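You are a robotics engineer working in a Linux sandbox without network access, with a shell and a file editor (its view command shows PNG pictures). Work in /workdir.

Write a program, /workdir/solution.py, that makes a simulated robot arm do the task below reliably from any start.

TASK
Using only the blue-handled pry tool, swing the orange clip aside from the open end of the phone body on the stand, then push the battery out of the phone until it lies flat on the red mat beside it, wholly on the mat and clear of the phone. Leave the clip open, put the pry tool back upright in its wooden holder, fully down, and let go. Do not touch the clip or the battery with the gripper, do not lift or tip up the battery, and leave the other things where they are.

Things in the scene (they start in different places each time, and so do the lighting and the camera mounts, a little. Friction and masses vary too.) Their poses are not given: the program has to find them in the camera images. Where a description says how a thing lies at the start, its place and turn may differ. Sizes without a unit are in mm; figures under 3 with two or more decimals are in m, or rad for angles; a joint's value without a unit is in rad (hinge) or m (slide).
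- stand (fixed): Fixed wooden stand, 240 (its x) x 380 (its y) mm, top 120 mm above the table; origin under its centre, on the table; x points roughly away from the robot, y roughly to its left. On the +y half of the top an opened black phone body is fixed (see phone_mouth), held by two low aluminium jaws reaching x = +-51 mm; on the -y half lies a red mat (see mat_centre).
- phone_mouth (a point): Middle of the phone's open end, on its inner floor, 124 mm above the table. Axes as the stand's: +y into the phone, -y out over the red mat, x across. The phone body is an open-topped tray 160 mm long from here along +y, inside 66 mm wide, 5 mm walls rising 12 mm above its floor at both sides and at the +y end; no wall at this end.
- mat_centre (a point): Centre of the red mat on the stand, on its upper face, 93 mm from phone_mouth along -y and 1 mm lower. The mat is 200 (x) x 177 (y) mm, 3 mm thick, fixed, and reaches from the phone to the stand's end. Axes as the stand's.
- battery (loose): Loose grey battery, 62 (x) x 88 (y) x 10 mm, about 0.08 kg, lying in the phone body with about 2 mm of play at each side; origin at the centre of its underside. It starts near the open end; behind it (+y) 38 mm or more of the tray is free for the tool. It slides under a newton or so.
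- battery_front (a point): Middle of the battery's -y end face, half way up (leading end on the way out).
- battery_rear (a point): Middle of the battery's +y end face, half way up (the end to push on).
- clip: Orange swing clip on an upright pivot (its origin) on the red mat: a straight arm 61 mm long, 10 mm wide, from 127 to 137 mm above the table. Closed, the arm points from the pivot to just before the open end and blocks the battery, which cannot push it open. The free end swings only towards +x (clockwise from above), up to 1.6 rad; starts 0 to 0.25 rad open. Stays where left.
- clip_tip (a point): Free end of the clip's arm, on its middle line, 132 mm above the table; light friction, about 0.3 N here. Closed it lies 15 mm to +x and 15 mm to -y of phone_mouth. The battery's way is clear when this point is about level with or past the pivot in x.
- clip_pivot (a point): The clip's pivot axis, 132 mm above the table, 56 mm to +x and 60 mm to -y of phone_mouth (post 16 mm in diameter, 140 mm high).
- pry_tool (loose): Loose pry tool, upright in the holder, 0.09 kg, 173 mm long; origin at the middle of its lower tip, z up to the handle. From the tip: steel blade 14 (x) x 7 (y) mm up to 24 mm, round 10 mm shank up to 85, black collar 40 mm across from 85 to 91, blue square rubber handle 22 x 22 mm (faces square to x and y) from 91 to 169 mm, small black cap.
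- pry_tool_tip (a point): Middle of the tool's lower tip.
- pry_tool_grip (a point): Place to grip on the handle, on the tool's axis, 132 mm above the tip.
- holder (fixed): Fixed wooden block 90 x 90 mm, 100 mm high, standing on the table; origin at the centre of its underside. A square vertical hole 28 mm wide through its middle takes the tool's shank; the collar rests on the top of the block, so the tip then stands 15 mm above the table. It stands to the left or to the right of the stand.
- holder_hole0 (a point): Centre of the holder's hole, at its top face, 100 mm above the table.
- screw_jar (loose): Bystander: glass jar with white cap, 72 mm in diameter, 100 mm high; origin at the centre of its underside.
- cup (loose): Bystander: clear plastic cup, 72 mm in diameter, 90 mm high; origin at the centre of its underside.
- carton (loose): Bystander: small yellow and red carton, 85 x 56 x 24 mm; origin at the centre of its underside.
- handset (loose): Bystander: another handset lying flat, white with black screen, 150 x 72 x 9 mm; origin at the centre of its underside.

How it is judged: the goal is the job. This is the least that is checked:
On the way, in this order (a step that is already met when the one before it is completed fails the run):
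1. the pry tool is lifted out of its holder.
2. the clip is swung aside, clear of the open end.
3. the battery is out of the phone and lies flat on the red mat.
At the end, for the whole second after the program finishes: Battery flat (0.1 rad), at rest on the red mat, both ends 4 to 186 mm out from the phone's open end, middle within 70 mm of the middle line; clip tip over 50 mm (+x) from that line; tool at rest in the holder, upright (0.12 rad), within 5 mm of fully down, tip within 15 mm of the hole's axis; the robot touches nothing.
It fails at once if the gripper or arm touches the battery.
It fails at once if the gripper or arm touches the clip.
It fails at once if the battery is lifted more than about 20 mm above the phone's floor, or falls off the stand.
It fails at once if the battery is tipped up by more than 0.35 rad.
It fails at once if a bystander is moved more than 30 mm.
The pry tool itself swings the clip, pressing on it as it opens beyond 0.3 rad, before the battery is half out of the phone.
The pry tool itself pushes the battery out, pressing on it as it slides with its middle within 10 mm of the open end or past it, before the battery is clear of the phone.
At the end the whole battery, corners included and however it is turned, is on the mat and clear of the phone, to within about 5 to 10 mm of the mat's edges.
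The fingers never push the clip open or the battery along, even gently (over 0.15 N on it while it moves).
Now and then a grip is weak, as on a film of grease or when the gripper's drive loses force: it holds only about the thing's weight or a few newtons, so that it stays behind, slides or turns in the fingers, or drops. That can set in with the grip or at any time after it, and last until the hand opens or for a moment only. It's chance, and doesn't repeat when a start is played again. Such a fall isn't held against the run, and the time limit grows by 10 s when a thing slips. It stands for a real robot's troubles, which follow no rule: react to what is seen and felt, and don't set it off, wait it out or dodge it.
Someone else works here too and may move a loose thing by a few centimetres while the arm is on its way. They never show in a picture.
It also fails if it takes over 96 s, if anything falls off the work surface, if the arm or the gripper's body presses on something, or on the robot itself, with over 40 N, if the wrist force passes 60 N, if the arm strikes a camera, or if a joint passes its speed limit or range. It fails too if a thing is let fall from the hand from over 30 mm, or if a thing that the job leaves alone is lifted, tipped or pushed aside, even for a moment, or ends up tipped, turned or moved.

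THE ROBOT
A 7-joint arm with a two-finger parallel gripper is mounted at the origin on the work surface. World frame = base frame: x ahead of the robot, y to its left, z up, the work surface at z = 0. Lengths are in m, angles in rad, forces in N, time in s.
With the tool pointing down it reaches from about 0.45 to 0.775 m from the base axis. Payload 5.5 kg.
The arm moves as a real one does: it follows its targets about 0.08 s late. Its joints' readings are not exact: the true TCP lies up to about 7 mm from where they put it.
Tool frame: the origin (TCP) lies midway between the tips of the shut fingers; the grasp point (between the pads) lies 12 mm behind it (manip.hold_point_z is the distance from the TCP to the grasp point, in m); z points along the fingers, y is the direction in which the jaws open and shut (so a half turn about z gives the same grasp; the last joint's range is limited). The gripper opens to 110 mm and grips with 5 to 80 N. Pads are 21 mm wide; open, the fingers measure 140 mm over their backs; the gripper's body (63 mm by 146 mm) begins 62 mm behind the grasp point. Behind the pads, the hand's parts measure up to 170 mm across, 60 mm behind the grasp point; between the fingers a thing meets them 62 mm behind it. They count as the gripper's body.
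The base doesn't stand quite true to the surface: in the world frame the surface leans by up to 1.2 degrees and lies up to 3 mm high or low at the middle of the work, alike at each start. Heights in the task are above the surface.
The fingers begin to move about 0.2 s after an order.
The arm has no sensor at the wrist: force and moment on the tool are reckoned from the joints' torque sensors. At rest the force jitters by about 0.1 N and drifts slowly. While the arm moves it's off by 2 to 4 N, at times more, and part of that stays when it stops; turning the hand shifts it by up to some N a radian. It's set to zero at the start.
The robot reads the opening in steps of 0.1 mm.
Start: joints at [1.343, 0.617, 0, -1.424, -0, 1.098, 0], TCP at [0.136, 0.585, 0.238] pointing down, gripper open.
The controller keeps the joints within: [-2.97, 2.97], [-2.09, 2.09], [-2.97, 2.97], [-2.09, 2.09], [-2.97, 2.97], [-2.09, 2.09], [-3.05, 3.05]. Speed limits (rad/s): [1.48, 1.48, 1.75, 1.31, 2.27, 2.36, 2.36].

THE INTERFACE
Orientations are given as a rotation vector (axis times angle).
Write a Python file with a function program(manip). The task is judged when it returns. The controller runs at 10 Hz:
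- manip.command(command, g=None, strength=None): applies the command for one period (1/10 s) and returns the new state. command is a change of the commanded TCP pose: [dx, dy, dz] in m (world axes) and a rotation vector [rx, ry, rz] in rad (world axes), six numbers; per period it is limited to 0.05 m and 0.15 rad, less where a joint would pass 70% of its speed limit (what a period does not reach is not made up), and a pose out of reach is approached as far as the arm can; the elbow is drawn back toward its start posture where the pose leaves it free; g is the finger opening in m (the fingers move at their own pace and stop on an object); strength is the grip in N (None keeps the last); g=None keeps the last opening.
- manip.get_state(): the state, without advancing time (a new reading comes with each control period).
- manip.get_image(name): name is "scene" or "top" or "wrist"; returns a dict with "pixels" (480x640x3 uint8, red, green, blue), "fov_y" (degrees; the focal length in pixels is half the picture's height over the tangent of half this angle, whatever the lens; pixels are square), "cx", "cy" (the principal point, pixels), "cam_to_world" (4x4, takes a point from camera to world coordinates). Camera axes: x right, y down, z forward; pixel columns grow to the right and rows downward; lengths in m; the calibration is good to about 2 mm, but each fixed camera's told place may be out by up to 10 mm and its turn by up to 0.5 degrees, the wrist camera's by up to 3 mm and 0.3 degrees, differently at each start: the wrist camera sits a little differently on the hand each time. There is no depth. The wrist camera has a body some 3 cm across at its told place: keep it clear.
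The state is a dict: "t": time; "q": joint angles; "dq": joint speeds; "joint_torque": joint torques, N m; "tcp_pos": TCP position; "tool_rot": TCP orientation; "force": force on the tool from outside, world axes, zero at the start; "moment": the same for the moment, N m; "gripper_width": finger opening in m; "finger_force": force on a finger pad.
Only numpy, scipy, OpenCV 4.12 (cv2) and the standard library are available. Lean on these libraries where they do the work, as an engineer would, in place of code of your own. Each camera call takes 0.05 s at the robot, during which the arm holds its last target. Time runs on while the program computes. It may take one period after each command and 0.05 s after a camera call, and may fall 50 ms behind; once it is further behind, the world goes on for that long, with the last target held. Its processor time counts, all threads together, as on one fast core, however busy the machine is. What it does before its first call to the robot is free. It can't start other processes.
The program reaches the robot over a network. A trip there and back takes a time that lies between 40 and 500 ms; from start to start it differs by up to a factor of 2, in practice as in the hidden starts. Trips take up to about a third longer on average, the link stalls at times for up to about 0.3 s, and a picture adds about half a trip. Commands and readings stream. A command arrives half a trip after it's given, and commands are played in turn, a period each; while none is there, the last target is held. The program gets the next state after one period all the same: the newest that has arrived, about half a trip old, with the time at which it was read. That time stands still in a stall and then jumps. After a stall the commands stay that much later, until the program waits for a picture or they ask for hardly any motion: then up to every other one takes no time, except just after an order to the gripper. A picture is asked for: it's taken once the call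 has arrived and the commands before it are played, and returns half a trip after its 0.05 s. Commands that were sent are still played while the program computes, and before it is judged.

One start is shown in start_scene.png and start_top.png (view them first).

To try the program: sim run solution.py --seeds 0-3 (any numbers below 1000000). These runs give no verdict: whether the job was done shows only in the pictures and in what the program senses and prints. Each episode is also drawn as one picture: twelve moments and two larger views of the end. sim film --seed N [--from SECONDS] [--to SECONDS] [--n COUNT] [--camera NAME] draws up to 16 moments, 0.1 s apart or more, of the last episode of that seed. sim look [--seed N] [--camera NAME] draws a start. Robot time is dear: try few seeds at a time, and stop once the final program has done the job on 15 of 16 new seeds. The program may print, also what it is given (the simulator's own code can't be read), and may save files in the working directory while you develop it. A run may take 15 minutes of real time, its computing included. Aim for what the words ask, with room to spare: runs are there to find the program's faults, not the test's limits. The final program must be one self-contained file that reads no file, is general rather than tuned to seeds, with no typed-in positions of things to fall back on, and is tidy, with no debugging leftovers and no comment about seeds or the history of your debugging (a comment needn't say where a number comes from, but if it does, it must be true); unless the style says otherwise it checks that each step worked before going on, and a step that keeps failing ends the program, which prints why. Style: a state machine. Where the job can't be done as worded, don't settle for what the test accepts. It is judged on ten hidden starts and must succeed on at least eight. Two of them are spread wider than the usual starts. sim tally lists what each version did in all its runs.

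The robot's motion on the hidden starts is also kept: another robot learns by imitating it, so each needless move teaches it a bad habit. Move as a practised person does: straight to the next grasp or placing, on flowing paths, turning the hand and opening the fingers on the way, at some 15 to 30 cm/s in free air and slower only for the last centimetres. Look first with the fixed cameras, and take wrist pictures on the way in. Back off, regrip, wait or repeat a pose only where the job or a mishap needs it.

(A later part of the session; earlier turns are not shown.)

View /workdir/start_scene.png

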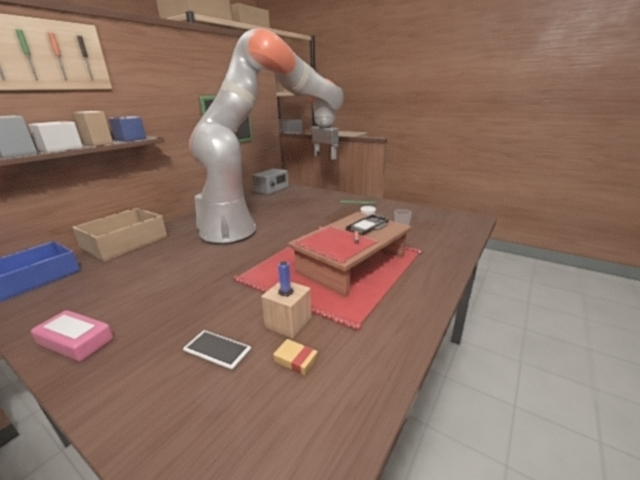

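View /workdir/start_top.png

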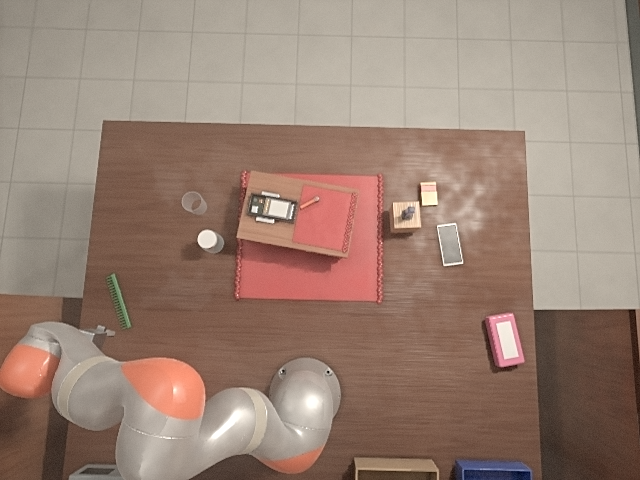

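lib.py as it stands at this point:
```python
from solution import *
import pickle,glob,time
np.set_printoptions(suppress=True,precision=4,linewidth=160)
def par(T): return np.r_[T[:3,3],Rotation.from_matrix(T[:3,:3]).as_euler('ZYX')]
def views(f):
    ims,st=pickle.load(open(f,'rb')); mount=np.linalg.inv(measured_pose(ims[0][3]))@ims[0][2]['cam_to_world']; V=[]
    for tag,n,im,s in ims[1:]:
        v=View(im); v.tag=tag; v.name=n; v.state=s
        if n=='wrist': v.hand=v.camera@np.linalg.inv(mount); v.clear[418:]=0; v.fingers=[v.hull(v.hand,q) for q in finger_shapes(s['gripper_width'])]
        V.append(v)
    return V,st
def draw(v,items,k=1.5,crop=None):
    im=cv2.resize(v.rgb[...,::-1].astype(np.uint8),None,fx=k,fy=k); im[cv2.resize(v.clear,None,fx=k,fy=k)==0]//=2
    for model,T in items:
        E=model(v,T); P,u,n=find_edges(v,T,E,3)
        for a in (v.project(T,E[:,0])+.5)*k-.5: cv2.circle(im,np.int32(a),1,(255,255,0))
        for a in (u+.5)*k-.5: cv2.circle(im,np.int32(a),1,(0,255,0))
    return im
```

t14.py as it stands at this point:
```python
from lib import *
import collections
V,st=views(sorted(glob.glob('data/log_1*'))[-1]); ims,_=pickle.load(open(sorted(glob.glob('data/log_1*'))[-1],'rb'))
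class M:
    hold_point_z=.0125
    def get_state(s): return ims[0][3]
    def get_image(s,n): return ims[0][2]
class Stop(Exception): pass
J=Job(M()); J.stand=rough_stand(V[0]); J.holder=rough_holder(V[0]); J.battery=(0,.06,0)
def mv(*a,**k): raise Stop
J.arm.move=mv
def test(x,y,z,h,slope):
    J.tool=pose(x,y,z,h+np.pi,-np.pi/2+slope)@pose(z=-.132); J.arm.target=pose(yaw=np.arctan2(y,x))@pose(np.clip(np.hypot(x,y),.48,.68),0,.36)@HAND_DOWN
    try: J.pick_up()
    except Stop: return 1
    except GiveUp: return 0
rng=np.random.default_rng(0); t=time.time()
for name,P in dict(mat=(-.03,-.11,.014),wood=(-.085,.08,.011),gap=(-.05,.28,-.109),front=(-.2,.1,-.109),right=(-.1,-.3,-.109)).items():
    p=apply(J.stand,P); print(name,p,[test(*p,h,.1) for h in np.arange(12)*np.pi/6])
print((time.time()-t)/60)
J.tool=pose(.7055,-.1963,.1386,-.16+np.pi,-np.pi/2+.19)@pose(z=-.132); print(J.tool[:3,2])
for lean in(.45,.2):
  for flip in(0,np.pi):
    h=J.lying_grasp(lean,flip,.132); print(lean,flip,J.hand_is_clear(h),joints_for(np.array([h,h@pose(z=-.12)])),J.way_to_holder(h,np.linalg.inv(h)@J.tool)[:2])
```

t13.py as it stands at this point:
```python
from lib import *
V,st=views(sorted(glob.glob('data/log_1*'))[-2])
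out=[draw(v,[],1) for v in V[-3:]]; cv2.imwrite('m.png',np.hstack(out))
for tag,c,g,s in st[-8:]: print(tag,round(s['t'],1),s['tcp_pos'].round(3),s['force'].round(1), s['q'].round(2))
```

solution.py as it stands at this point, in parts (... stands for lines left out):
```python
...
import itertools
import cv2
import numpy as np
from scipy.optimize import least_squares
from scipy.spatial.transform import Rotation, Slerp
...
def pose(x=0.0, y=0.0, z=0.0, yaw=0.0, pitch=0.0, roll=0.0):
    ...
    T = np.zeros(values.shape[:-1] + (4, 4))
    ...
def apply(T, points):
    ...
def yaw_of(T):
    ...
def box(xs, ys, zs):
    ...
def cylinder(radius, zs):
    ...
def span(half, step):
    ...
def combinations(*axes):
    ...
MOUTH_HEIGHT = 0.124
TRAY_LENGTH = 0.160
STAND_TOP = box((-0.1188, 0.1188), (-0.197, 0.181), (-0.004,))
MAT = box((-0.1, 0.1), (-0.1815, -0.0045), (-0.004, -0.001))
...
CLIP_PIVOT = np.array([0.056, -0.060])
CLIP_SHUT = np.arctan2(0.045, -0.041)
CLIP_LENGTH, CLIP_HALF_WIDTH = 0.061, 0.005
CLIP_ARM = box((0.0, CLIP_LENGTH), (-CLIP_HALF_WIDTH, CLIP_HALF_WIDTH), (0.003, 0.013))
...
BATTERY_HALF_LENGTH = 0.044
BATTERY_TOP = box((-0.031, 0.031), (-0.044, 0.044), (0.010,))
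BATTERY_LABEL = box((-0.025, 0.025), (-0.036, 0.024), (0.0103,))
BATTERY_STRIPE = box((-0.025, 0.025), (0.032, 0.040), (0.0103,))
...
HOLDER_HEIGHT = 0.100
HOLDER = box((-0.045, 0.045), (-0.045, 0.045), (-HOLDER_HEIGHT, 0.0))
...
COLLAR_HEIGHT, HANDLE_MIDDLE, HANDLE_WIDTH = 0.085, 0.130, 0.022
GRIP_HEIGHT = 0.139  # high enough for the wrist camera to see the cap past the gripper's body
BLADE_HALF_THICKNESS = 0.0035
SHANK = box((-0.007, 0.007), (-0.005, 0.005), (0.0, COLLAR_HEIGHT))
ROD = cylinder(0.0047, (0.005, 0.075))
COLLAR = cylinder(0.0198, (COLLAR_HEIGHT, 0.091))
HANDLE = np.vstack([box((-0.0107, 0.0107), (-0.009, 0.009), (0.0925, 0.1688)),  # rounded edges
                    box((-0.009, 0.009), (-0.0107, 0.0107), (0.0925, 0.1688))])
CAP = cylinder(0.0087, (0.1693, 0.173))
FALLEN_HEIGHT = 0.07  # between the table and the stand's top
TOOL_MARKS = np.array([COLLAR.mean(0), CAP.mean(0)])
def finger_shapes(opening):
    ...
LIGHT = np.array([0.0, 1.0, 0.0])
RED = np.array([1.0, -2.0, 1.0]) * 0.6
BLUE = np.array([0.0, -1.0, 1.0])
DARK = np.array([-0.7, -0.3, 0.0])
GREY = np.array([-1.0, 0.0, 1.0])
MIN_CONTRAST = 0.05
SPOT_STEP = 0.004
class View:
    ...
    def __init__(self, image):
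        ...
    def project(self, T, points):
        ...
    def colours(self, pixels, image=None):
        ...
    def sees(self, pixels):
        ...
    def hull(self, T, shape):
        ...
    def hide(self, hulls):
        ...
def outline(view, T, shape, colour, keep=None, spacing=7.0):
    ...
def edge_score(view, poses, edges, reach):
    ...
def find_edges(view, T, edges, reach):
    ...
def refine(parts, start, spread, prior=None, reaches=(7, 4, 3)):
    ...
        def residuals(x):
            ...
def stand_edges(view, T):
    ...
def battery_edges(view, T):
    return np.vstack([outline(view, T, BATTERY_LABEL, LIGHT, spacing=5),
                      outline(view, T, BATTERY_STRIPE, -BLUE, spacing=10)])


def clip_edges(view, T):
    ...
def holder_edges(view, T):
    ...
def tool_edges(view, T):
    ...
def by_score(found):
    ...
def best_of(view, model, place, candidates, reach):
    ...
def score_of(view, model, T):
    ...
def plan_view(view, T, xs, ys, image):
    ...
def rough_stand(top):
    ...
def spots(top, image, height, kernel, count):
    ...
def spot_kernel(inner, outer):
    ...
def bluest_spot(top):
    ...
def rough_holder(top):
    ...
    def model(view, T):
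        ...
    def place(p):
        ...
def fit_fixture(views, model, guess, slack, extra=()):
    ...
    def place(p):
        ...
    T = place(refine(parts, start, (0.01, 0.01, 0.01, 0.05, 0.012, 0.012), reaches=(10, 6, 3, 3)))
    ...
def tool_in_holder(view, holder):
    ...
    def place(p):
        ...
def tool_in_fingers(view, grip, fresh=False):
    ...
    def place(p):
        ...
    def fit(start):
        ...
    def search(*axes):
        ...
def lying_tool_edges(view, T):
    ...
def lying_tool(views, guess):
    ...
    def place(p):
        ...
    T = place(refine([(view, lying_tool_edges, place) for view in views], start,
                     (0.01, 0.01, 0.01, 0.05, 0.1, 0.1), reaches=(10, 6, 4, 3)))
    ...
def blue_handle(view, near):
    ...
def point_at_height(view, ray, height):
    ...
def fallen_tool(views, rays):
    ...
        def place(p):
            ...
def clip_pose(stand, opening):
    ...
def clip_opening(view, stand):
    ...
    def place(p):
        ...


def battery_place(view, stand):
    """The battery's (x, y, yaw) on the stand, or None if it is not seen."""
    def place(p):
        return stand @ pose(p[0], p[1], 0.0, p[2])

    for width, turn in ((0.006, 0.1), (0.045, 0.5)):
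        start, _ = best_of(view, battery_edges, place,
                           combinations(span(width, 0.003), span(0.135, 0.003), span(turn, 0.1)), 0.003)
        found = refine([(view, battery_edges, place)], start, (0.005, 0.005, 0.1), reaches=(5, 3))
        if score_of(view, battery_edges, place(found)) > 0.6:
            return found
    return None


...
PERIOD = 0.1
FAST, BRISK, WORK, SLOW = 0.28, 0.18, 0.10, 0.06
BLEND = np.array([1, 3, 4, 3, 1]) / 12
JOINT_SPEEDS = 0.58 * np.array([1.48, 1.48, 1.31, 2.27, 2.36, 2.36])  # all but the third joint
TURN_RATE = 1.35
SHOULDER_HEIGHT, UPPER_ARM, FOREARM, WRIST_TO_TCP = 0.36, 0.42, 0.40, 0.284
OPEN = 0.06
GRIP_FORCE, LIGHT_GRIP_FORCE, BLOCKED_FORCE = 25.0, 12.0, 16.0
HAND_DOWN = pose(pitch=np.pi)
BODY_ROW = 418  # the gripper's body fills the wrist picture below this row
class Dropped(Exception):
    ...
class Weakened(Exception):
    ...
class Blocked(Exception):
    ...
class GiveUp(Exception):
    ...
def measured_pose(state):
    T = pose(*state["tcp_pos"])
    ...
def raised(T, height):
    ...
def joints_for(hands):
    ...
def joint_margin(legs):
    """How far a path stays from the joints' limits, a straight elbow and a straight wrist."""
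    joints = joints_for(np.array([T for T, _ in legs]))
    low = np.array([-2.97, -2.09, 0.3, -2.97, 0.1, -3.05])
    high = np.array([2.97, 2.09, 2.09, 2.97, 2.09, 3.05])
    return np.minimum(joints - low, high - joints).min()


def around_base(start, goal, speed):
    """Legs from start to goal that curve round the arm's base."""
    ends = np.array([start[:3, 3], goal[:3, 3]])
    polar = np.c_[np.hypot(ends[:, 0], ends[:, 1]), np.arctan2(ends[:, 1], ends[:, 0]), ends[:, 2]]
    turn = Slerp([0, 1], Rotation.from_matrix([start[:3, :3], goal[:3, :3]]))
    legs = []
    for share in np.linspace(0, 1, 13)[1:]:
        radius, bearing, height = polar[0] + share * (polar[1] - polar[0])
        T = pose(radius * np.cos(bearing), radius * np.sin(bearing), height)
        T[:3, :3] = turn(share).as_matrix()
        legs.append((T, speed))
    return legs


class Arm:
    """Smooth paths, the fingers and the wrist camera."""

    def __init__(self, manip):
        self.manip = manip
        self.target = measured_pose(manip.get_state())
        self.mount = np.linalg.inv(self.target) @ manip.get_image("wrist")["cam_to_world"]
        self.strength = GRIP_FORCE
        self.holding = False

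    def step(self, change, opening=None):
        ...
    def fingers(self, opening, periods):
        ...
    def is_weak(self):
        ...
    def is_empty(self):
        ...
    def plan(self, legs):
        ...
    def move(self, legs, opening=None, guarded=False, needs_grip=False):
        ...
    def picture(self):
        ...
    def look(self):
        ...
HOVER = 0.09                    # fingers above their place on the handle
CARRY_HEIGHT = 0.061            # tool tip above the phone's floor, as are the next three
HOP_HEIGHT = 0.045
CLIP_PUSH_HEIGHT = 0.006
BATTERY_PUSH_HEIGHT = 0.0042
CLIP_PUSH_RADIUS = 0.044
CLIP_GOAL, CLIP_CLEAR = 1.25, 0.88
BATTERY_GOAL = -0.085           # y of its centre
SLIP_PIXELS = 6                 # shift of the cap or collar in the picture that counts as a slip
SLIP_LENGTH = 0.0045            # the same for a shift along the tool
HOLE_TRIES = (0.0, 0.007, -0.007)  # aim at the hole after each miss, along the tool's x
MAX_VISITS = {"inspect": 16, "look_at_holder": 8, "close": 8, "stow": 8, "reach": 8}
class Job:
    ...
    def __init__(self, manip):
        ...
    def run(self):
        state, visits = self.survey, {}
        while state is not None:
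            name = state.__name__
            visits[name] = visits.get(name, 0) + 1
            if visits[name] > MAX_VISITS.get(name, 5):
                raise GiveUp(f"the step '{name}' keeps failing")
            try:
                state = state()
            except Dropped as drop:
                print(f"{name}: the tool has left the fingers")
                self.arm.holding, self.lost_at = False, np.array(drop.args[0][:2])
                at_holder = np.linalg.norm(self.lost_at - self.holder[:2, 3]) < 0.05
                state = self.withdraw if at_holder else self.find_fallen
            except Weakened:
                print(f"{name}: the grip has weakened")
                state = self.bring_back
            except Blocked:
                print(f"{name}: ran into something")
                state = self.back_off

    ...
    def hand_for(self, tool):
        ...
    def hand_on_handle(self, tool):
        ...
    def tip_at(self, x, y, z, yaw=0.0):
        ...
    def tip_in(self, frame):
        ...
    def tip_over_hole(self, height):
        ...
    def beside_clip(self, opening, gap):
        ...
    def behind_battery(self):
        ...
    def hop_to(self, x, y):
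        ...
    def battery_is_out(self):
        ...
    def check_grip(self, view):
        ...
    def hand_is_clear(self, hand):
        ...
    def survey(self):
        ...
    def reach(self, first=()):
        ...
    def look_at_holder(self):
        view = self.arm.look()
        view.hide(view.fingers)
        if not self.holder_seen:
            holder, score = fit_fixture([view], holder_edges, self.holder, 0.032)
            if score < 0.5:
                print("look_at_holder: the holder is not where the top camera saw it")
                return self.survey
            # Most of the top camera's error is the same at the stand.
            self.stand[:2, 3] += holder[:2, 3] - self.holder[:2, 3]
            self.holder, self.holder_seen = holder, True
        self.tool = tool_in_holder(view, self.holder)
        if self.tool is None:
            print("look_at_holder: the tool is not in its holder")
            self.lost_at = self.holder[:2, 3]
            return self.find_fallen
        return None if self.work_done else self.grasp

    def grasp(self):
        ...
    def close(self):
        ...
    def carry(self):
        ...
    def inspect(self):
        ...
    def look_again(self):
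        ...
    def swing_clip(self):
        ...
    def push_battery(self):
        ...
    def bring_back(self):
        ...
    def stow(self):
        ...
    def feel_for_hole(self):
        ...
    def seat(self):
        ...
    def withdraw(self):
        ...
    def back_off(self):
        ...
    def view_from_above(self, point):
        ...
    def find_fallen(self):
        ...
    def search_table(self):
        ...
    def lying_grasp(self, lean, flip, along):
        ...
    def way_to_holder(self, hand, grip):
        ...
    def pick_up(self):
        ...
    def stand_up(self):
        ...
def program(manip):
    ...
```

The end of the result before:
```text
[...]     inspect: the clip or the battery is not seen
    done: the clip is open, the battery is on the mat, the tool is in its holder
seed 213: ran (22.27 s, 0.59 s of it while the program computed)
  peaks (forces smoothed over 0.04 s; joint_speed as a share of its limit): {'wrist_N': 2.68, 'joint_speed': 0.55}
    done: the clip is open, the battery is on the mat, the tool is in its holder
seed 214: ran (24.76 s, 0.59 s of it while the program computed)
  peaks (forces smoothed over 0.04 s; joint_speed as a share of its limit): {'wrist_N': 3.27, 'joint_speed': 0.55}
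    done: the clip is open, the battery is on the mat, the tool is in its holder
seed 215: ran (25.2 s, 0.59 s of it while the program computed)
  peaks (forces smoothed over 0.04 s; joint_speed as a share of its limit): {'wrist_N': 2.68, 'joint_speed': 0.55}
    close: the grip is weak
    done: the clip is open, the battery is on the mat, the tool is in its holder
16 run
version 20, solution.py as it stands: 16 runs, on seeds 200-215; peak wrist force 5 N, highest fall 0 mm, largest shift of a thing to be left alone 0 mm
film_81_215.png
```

```bash
cd /workdir; cat > t21.py <<'E'
from lib import *
import solution as S
V,st=views(sorted(glob.glob('data/log_1*'))[-1]); W=[v for v in V if v.tag=='find_fallen'][:6]
cv2.imwrite('m0.png',np.vstack([np.hstack([draw(v,[],1) for v in W[i:i+3]]) for i in(0,3)]))
T=[]
for s in range(200,216):
    im=cv2.imread(f'pics/film_81_{s}.png'); a=cv2.resize(im[675+60:675+330,170:440],(230,230)); b=cv2.resize(im[675+100:675+290,600+190:600+400],(254,230),interpolation=cv2.INTER_CUBIC)
    t=np.hstack([a,b]); cv2.putText(t,str(s),(4,18),0,.6,(0,255,255),2); T.append(t)
cv2.imwrite('m.png',np.vstack([np.hstack(T[i:i+4]) for i in range(0,16,4)]))
E
python3 t21.py
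```

View /workdir/m0.png

View /workdir/m.png

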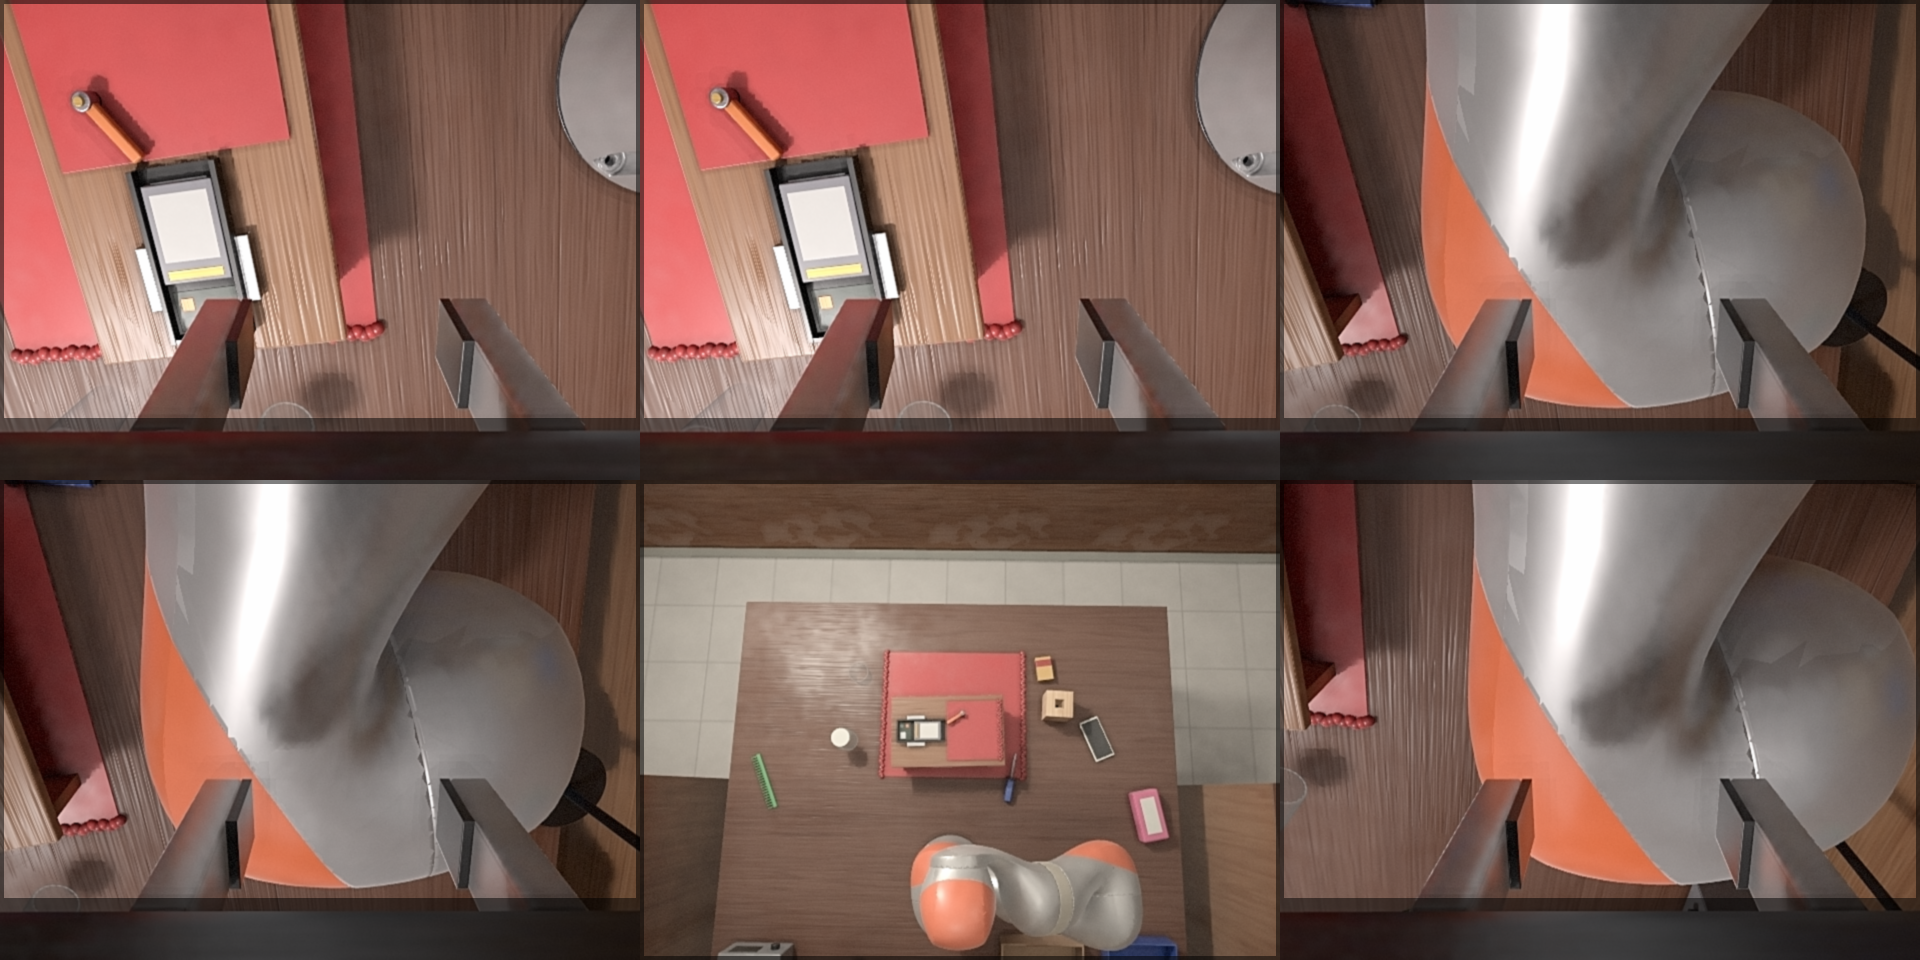

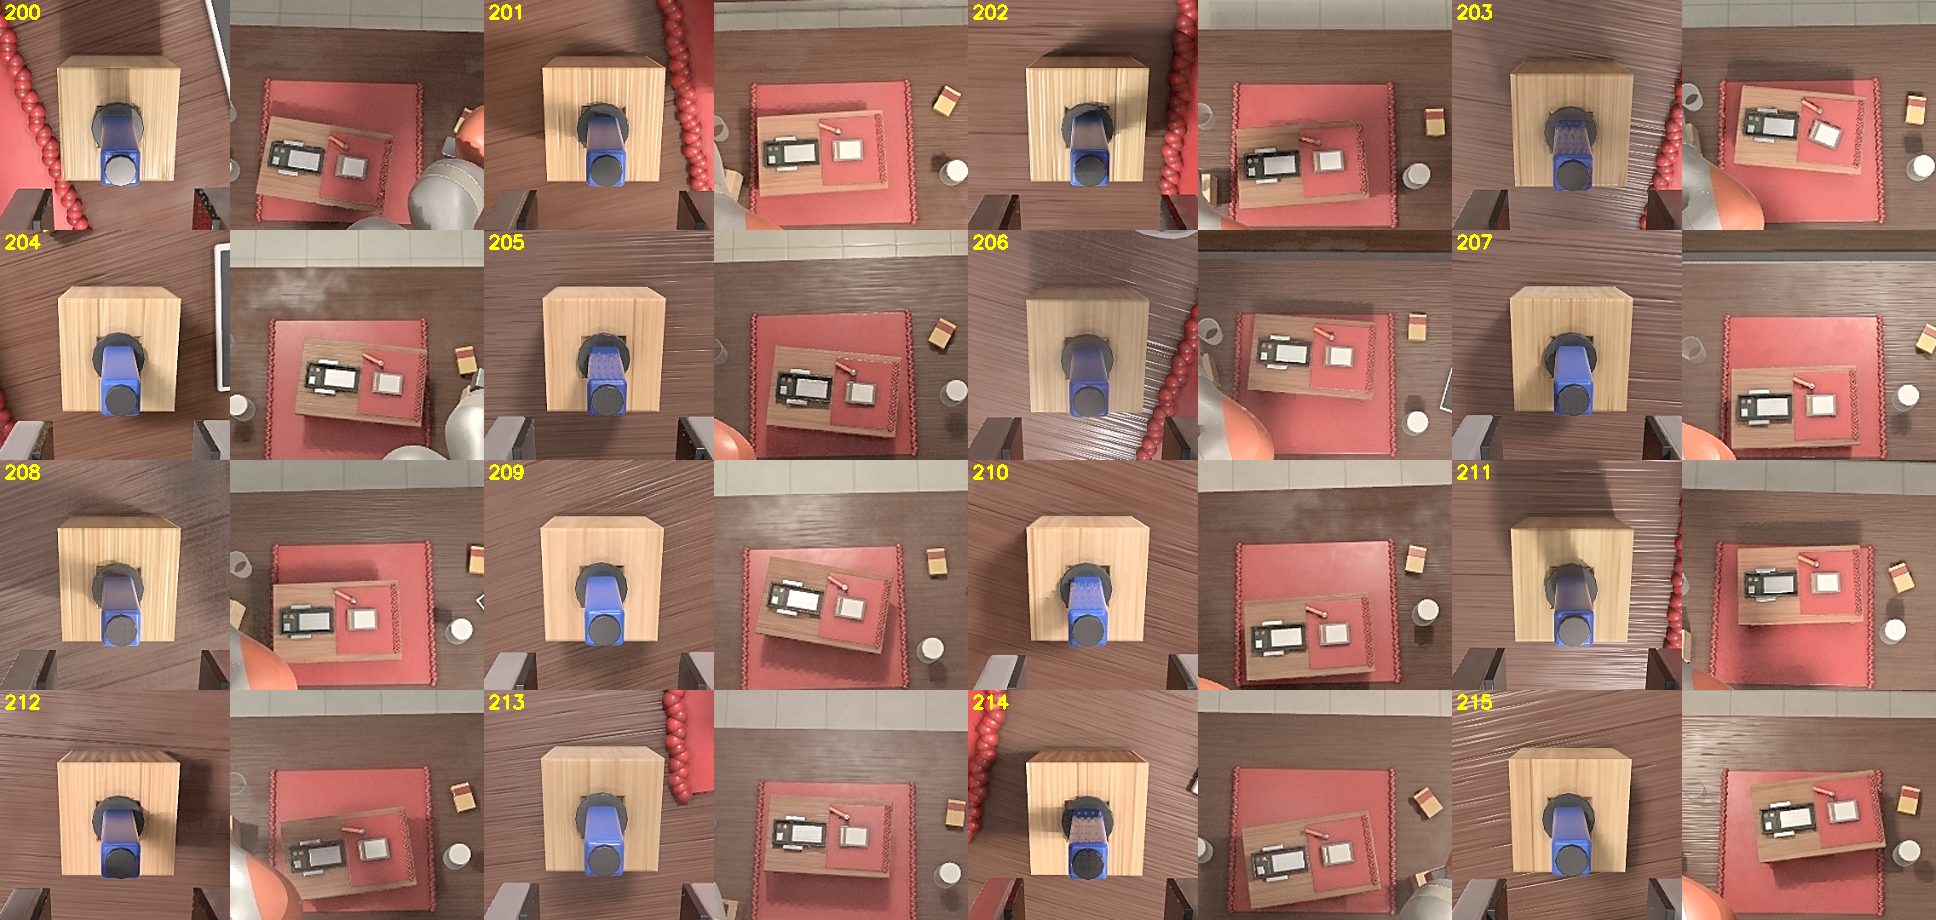

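```bash
cd /workdir; cp solution.py v20.py; python3 - <<'E'
s=open('solution.py').read()
a=s.index("def around_base"); b=s.index("class Arm")
s=s[:a]+'''def around_base(start, goal, speed):
    """Legs from start to goal that curve round the arm's base.

    The hand's turn is reckoned from its neutral turn at each bearing, so that the last
    joint never tries to pass its end stop.
    """
    def polar(T):
        bearing = np.arctan2(T[1, 3], T[0, 3])
        turn = Rotation.from_matrix((pose(yaw=-bearing) @ T @ HAND_DOWN)[:3, :3])
        return np.r_[np.hypot(T[0, 3], T[1, 3]), bearing, T[2, 3], turn.as_rotvec()]

    legs = []
    for radius, bearing, height, *turn in np.linspace(polar(start), polar(goal), 13)[1:]:
        T = pose(radius, 0.0, height)
        T[:3, :3] = Rotation.from_rotvec(turn).as_matrix()
        legs.append((pose(yaw=bearing) @ T @ HAND_DOWN, speed))
    return legs


'''+s[b:]
open('solution.py','w').write(s)
E
python3 - <<'E'
import solution as a, v20 as b, numpy as np
s=a.pose(.14,.58,.24,1.34)@a.HAND_DOWN; g=a.pose(.5,-.4,.23,.3,-.02)@a.HAND_DOWN
print(max(abs(x[0]-y[0]).max() for x,y in zip(a.around_base(s,g,1),b.around_base(s,g,1))))
E
python3 t14.py | head -5; cat solution.py dbg.py > dev.py; sim run dev.py --seeds 212 | sed -n 12,32p; cat > t22.py <<'E'
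from lib import *
V,st=views(sorted(glob.glob('data/log_1*'))[-1]); W=[v for v in V if v.tag=='inspect'][:3]
cv2.imwrite('m0.png',np.hstack([draw(v,[],1) for v in W]))
E
python3 t22.py
```

View /workdir/m0.png

```text
0.005131071915888876
mat [ 0.4437 -0.0963  0.138 ] [1, 1, 1, 1, 1, 1, 1, 1, 1, 1, 1, 1]
wood [0.3812 0.0913 0.135 ] [1, 1, 1, 0, 0, 0, 0, 0, 0, 0, 1, 1]
gap [0.4081 0.2926 0.015 ] [1, 1, 1, 1, 1, 1, 1, 1, 1, 1, 1, 1]
front [0.2655 0.1067 0.015 ] [0, 0, 0, 0, 0, 0, 0, 0, 0, 0, 0, 0]
right [ 0.3814 -0.289   0.015 ] [1, 1, 1, 1, 1, 1, 1, 1, 1, 1, 1, 1]
    7.7 inspect w=0.0219 ff=25.0
          tool_in_fingers (array([-0.0013,  0.0013,  0.1281,  0.    , -0.0127, -0.    ]), 0.97)
          fit_fixture (array([ 0.4795,  0.0187,  0.1247,  0.1216, -0.0067,  0.0025]), 0.86)
          clip_opening (0.09, 0.9)
          battery_place (array([ 0.0002,  0.0555, -0.0034]), 0.98)
    8.0 swing_clip w=0.0219 ff=25.0
    12.2 inspect w=0.0219 ff=25.0
          tool_in_fingers (array([-0.0012,  0.0013,  0.1281,  0.    , -0.0121, -0.    ]), 0.85)
          fit_fixture (array([ 0.48  ,  0.0197,  0.1242,  0.1156, -0.0204, -0.0028]), 0.8)
          clip_opening (1.0, 0.9)
          battery_place (array([-0.0008,  0.0559,  0.0039]), 0.99)
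    12.6 push_battery w=0.0219 ff=25.0
    15.2 inspect w=0.0219 ff=25.0
          tool_in_fingers (array([-0.0011,  0.0013,  0.1281, -0.    , -0.012 , -0.    ]), 0.97)
          clip_opening (1.02, 0.89)
          battery_place (array([-0.0004, -0.0848,  0.0022]), 0.99)
    15.6 bring_back w=0.0219 ff=25.0
    17.9 stow w=0.0219 ff=25.0
          tool_in_fingers (array([-0.0014,  0.0013,  0.128 , -0.    , -0.0133,  0.    ]), 0.96)
    18.2 seat w=0.0219 ff=25.0
    20.0 withdraw w=0.0219 ff=25.0
```

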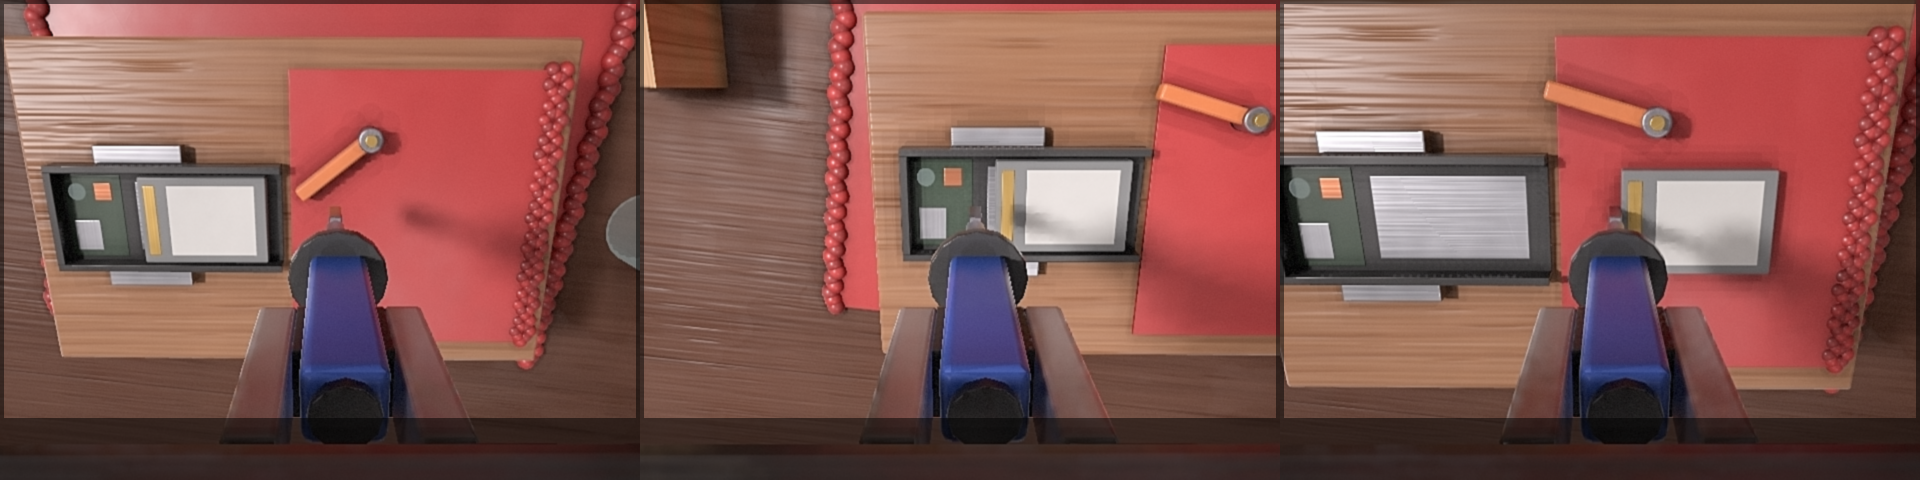

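```bash
cd /workdir; cat > t23.py <<'E'
from lib import *
rng=np.random.default_rng(1); bad=0;n=0
for f in sorted(glob.glob('data/log_1*'))[-16:]:
    V,st=views(f); W=[v for v in V if v.tag=='inspect']
    if len(W)!=3: continue
    for v in W:
        g=pose(0,0,.124)@HAND_DOWN; v.hide(v.fingers+[v.hull(v.hand@g,s) for s in(SHANK,COLLAR,HANDLE)])
    S,_=fit_fixture(W[:1],stand_edges,rough_stand(V[0]),.036); S,_=fit_fixture(W[:2],stand_edges,S,.004); o=[]
    for v in W:
        C=[];B=[]
        for k in range(8):
            T=S@pose(*rng.normal(0,.0012,3)); c=clip_opening(v,T); b=battery_place(v,T)
            C.append(0 if c is None else score_of(v,clip_edges,clip_pose(T,c))); B.append(0 if b is None else score_of(v,battery_edges,T@pose(b[0],b[1],0,b[2])))
        o.append(f"clip {min(C):.2f}/{np.median(C):.2f} bat {min(B):.2f} |")
    print(*o)
E
python3 t23.py
```

```text
clip 0.77/0.82 bat 0.96 | clip 0.78/0.91 bat 0.99 | clip 0.90/0.93 bat 0.99 |
clip 0.88/0.91 bat 0.97 | clip 0.92/0.97 bat 0.99 | clip 0.88/0.95 bat 0.99 |
clip 0.84/0.87 bat 0.96 | clip 0.69/0.93 bat 0.99 | clip 0.79/0.91 bat 0.98 |
clip 0.87/0.94 bat 0.98 | clip 0.75/0.82 bat 0.99 | clip 0.65/0.85 bat 0.98 |
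clip 0.96/0.97 bat 0.97 | clip 0.88/0.95 bat 0.99 | clip 0.91/0.94 bat 0.99 |
clip 0.88/0.92 bat 0.97 | clip 0.84/0.92 bat 0.98 | clip 0.86/0.89 bat 0.99 |
clip 0.89/0.93 bat 0.97 | clip 0.58/0.70 bat 0.99 | clip 0.69/0.87 bat 0.99 |
clip 0.79/0.88 bat 0.97 | clip 0.77/0.88 bat 0.00 | clip 0.83/0.90 bat 0.99 |
clip 0.82/0.95 bat 0.98 | clip 0.76/0.80 bat 0.98 | clip 0.74/0.88 bat 0.99 |
clip 0.83/0.90 bat 0.98 | clip 0.84/0.90 bat 0.99 | clip 0.74/0.90 bat 0.99 |
clip 0.86/0.88 bat 0.97 | clip 0.83/0.91 bat 0.99 | clip 0.82/0.90 bat 0.99 |
clip 0.83/0.87 bat 0.98 | clip 0.85/0.89 bat 0.62 | clip 0.82/0.87 bat 0.98 |
```

```bash
cd /workdir; python3 - <<'E'
s=open('solution.py').read()
def rep(a,b,n=1):
    global s
    assert s.count(a)==n,(a,s.count(a))
    s=s.replace(a,b)
rep("""                      outline(view, T, BATTERY_STRIPE, -BLUE, spacing=10)])""","""                      outline(view, T, BATTERY_STRIPE, -BLUE, spacing=6),
                      outline(view, T, BATTERY_TOP, LIGHT, spacing=12)])""")
rep("""    for width, turn in ((0.006, 0.1), (0.045, 0.5)):
        start, _ = best_of(view, battery_edges, place,
                           combinations(span(width, 0.003), span(0.135, 0.003), span(turn, 0.1)), 0.003)
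""","""    for width, step, turn in ((0.006, 0.002, 0.1), (0.045, 0.003, 0.5)):
        start, _ = best_of(view, battery_edges, place,
                           combinations(span(width, step), span(0.12, step), span(turn, 0.1)), 0.7 * step)
""")
rep("place(found)) > 0.6:\n            return found","place(found)) > 0.7:\n            return found")
open('solution.py','w').write(s)
E
sed -i 's/range(8)/range(25)/; s/\[-16:\]/[-32:]/; s/c=clip_opening(v,T)/c=None/' t23.py; python3 t23.py | sed 's/clip 0.00.0.00//g'
```

```text
 bat 0.94 |  bat 0.90 |  bat 0.88 |
 bat 0.98 |  bat 0.97 |  bat 0.98 |
 bat 0.96 |  bat 0.98 |  bat 0.98 |
 bat 0.91 |  bat 0.93 |  bat 0.83 |
 bat 0.94 |  bat 0.94 |  bat 0.97 |
 bat 0.93 |  bat 0.96 |  bat 0.93 |
 bat 0.97 |  bat 0.97 |  bat 0.89 |
 bat 0.97 |  bat 0.98 |  bat 0.98 |
 bat 0.96 |  bat 0.97 |  bat 0.98 |
 bat 0.94 |  bat 0.88 |  bat 0.94 |
 bat 0.97 |  bat 0.97 |  bat 0.97 |
 bat 0.97 |  bat 0.91 |  bat 0.98 |
 bat 0.91 |  bat 0.90 |  bat 0.97 |
 bat 0.95 |  bat 0.90 |  bat 0.98 |
 bat 0.96 |  bat 0.96 |  bat 0.99 |
 bat 0.92 |  bat 0.96 |  bat 0.98 |
 bat 0.91 |  bat 0.94 |  bat 0.97 |
 bat 0.96 |  bat 0.96 |  bat 0.96 |
 bat 0.90 |  bat 0.92 |  bat 0.97 |
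 bat 0.98 |  bat 0.99 |  bat 0.98 |
 bat 0.97 |  bat 0.96 |  bat 0.96 |
```

```bash
cd /workdir; . ./inj.sh; inj 9 "('drop',-0.05,-0.28,-0.112,-1.9)" | grep -v "^          \|printed"; sim run solution.py --seeds 300-315 | grep -v "printed\|drawn"; sim tally | tail -1
python3 - <<'E'
import cv2,numpy as np,glob
T=[]
for s in range(300,316):
    im=cv2.imread(glob.glob(f'pics/film_*_{s}.png')[0]); a=cv2.resize(im[675+60:675+330,170:440],(230,230)); b=cv2.resize(im[675+100:675+290,600+190:600+400],(254,230),interpolation=cv2.INTER_CUBIC)
    t=np.hstack([a,b]); cv2.putText(t,str(s),(4,18),0,.6,(0,255,255),2); T.append(t)
cv2.imwrite('m.png',np.vstack([np.hstack(T[i:i+4]) for i in range(0,16,4)]))
E
```

View /workdir/m.png

```text
seed 9: ran (66.89 s, 4.19 s of it while the program computed)
  peaks (forces smoothed over 0.04 s; joint_speed as a share of its limit): {'wrist_N': 21.34, 'joint_speed': 0.7}
    0.1 survey w=0.1105 ff=0.0
    5.2 look_at_holder w=0.0600 ff=0.0
    5.5 grasp w=0.0600 ff=0.0
    6.6 close w=0.0600 ff=0.0
    7.2 carry w=0.0219 ff=24.9
    carry: the tool has left the fingers
    14.2 find_fallen w=0.0005 ff=0.0
    17.3 pick_up w=0.0600 ff=0.0
    21.4 close w=0.0450 ff=0.0
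    22.1 stand_up w=0.0219 ff=25.0
    27.2 stow w=0.0219 ff=25.0
    28.4 feel_for_hole w=0.0219 ff=25.0
    feel_for_hole: ran into something
    30.2 back_off w=0.0219 ff=12.0
    30.9 stow w=0.0219 ff=12.0
    the tool's tip has slipped by 5 mm
    31.5 feel_for_hole w=0.0219 ff=12.0
    feel_for_hole: ran into something
    33.1 back_off w=0.0219 ff=12.0
    33.8 stow w=0.0219 ff=12.0
    the tool's tip has slipped by 2 mm
    34.4 feel_for_hole w=0.0219 ff=12.0
    feel_for_hole: ran into something
    36.1 back_off w=0.0219 ff=12.0
    36.8 stow w=0.0219 ff=12.0
    37.4 feel_for_hole w=0.0219 ff=12.0
    feel_for_hole: ran into something
    39.2 back_off w=0.0219 ff=12.0
    40.0 stow w=0.0219 ff=12.0
    the tool's tip has slipped by 4 mm
    40.8 feel_for_hole w=0.0219 ff=12.0
    43.3 seat w=0.0219 ff=12.0
    44.6 withdraw w=0.0219 ff=12.0
    47.5 look_at_holder w=0.0600 ff=0.0
    47.7 grasp w=0.0600 ff=0.0
    49.2 close w=0.0600 ff=0.0
    49.9 carry w=0.0219 ff=24.9
    52.4 inspect w=0.0219 ff=24.9
    52.7 swing_clip w=0.0219 ff=24.9
    56.9 inspect w=0.0219 ff=24.9
    57.2 push_battery w=0.0219 ff=24.9
    59.9 inspect w=0.0219 ff=24.9
    60.2 bring_back w=0.0219 ff=24.9
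    62.2 stow w=0.0219 ff=24.9
    62.5 seat w=0.0219 ff=24.9
    64.3 withdraw w=0.0219 ff=24.9
    65.3 look_at_holder w=0.0600 ff=0.0
    done: the clip is open, the battery is on the mat, the tool is in its holder
seed 9 drawn, picture: /workdir/pics/film_83_9.png
1 run
seed 300: ran (22.67 s, 0.68 s of it while the program computed)
  peaks (forces smoothed over 0.04 s; joint_speed as a share of its limit): {'wrist_N': 2.63, 'joint_speed': 0.55}
    done: the clip is open, the battery is on the mat, the tool is in its holder
seed 301: ran (25.61 s, 0.64 s of it while the program computed)
  peaks (forces smoothed over 0.04 s; joint_speed as a share of its limit): {'wrist_N': 2.65, 'joint_speed': 0.54}
    done: the clip is open, the battery is on the mat, the tool is in its holder
seed 302: ran (35.1 s, 0.82 s of it while the program computed)
  peaks (forces smoothed over 0.04 s; joint_speed as a share of its limit): {'wrist_N': 5.91, 'joint_speed': 0.55}
    carry: the grip has weakened
    the tool's tip has slipped by 7 mm
    done: the clip is open, the battery is on the mat, the tool is in its holder
seed 303: ran (22.92 s, 0.62 s of it while the program computed)
  peaks (forces smoothed over 0.04 s; joint_speed as a share of its limit): {'wrist_N': 2.67, 'joint_speed': 0.55}
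    done: the clip is open, the battery is on the mat, the tool is in its holder
seed 304: ran (24.07 s, 0.65 s of it while the program computed)
  peaks (forces smoothed over 0.04 s; joint_speed as a share of its limit): {'wrist_N': 2.69, 'joint_speed': 0.54}
    done: the clip is open, the battery is on the mat, the tool is in its holder
seed 305: ran (22.82 s, 0.62 s of it while the program computed)
  peaks (forces smoothed over 0.04 s; joint_speed as a share of its limit): {'wrist_N': 2.66, 'joint_speed': 0.55}
    done: the clip is open, the battery is on the mat, the tool is in its holder
seed 306: ran (22.72 s, 0.68 s of it while the program computed)
  peaks (forces smoothed over 0.04 s; joint_speed as a share of its limit): {'wrist_N': 2.66, 'joint_speed': 0.55}
    done: the clip is open, the battery is on the mat, the tool is in its holder
seed 307: ran (27.55 s, 0.74 s of it while the program computed)
  peaks (forces smoothed over 0.04 s; joint_speed as a share of its limit): {'wrist_N': 2.67, 'joint_speed': 0.54}
    close: the grip is weak
    done: the clip is open, the battery is on the mat, the tool is in its holder
seed 308: ran (21.31 s, 0.71 s of it while the program computed)
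  peaks (forces smoothed over 0.04 s; joint_speed as a share of its limit): {'wrist_N': 2.7, 'joint_speed': 0.54}
    done: the clip is open, the battery is on the mat, the tool is in its holder
seed 309: ran (22.33 s, 0.63 s of it while the program computed)
  peaks (forces smoothed over 0.04 s; joint_speed as a share of its limit): {'wrist_N': 2.69, 'joint_speed': 0.55}
    done: the clip is open, the battery is on the mat, the tool is in its holder
seed 310: ran (24.54 s, 0.62 s of it while the program computed)
  peaks (forces smoothed over 0.04 s; joint_speed as a share of its limit): {'wrist_N': 2.73, 'joint_speed': 0.56}
    close: the grip is weak
    done: the clip is open, the battery is on the mat, the tool is in its holder
seed 311: ran (22.97 s, 0.68 s of it while the program computed)
  peaks (forces smoothed over 0.04 s; joint_speed as a share of its limit): {'wrist_N': 2.73, 'joint_speed': 0.55}
    done: the clip is open, the battery is on the mat, the tool is in its holder
seed 312: ran (23.08 s, 0.68 s of it while the program computed)
  peaks (forces smoothed over 0.04 s; joint_speed as a share of its limit): {'wrist_N': 2.69, 'joint_speed': 0.55}
    done: the clip is open, the battery is on the mat, the tool is in its holder
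seed 313: ran (23.97 s, 0.67 s of it while the program computed)
  peaks (forces smoothed over 0.04 s; joint_speed as a share of its limit): {'wrist_N': 2.58, 'joint_speed': 0.55}
    done: the clip is open, the battery is on the mat, the tool is in its holder
seed 314: ran (25.54 s, 0.62 s of it while the program computed)
  peaks (forces smoothed over 0.04 s; joint_speed as a share of its limit): {'wrist_N': 2.63, 'joint_speed': 0.55}
    done: the clip is open, the battery is on the mat, the tool is in its holder
seed 315: ran (23.21 s, 0.68 s of it while the program computed)
  peaks (forces smoothed over 0.04 s; joint_speed as a share of its limit): {'wrist_N': 2.69, 'joint_speed': 0.55}
    done: the clip is open, the battery is on the mat, the tool is in its holder
16 run
version 23, solution.py as it stands: 16 runs, on seeds 300-315; peak wrist force 6 N, highest fall 1 mm, largest shift of a thing to be left alone 0 mm
```

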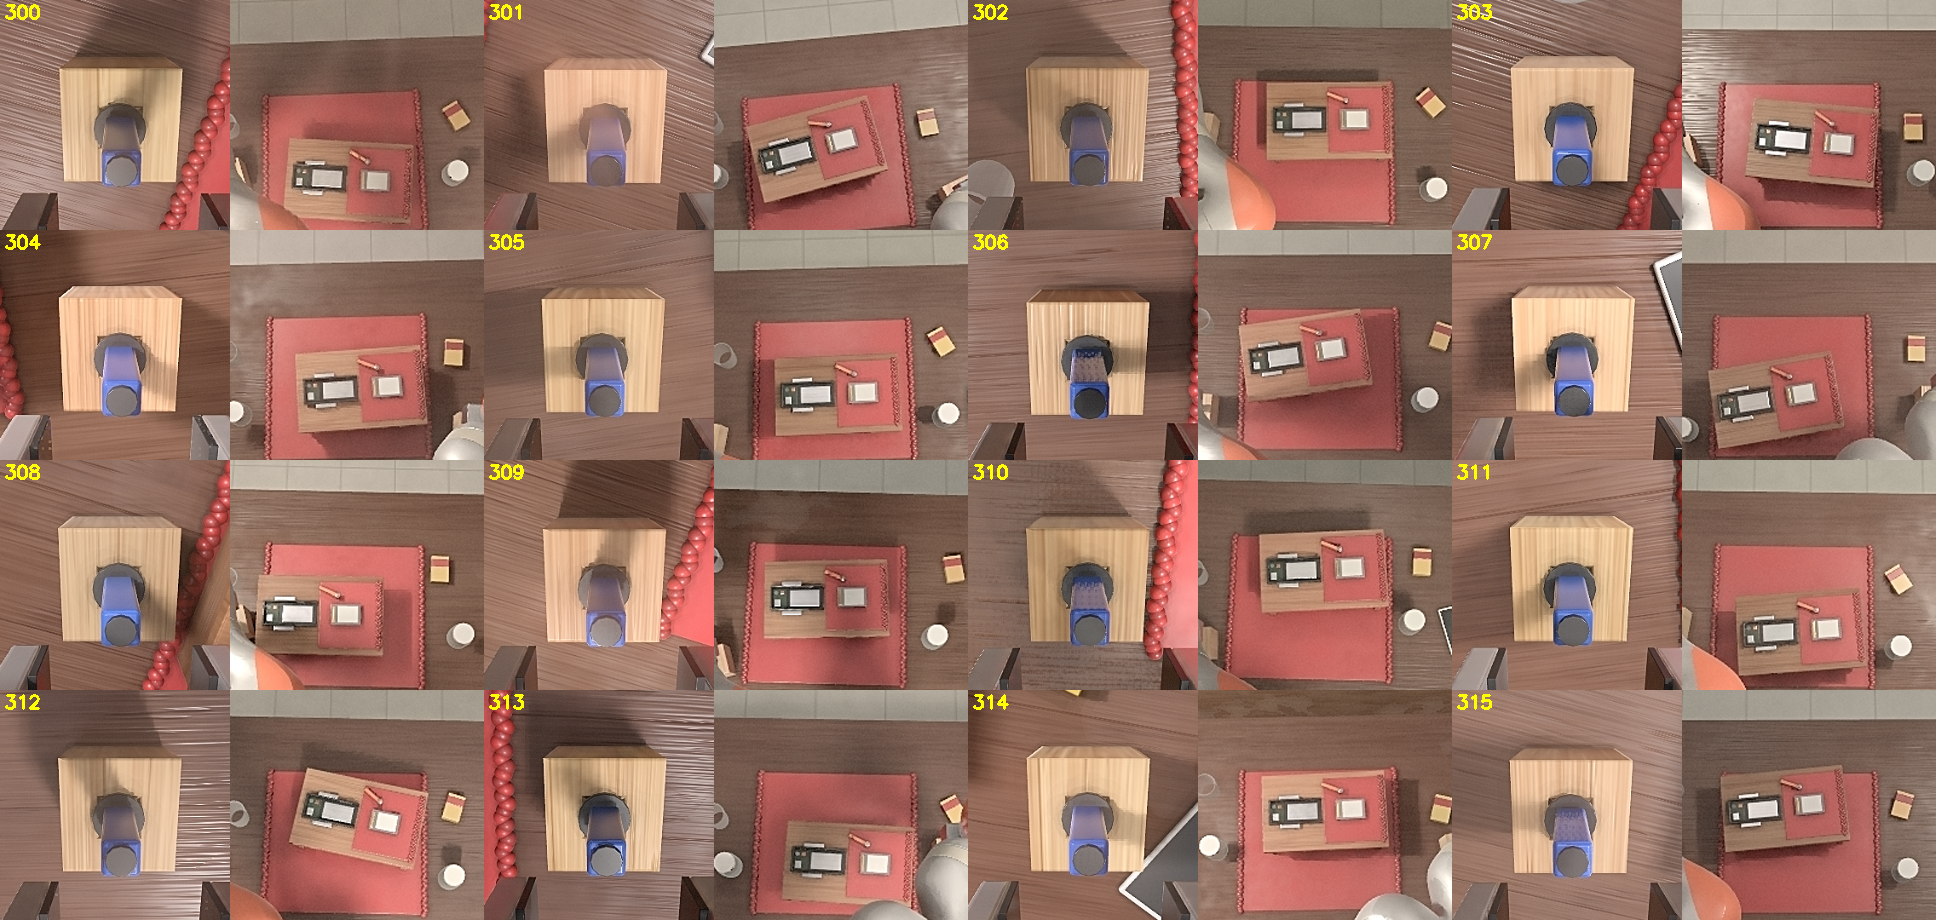

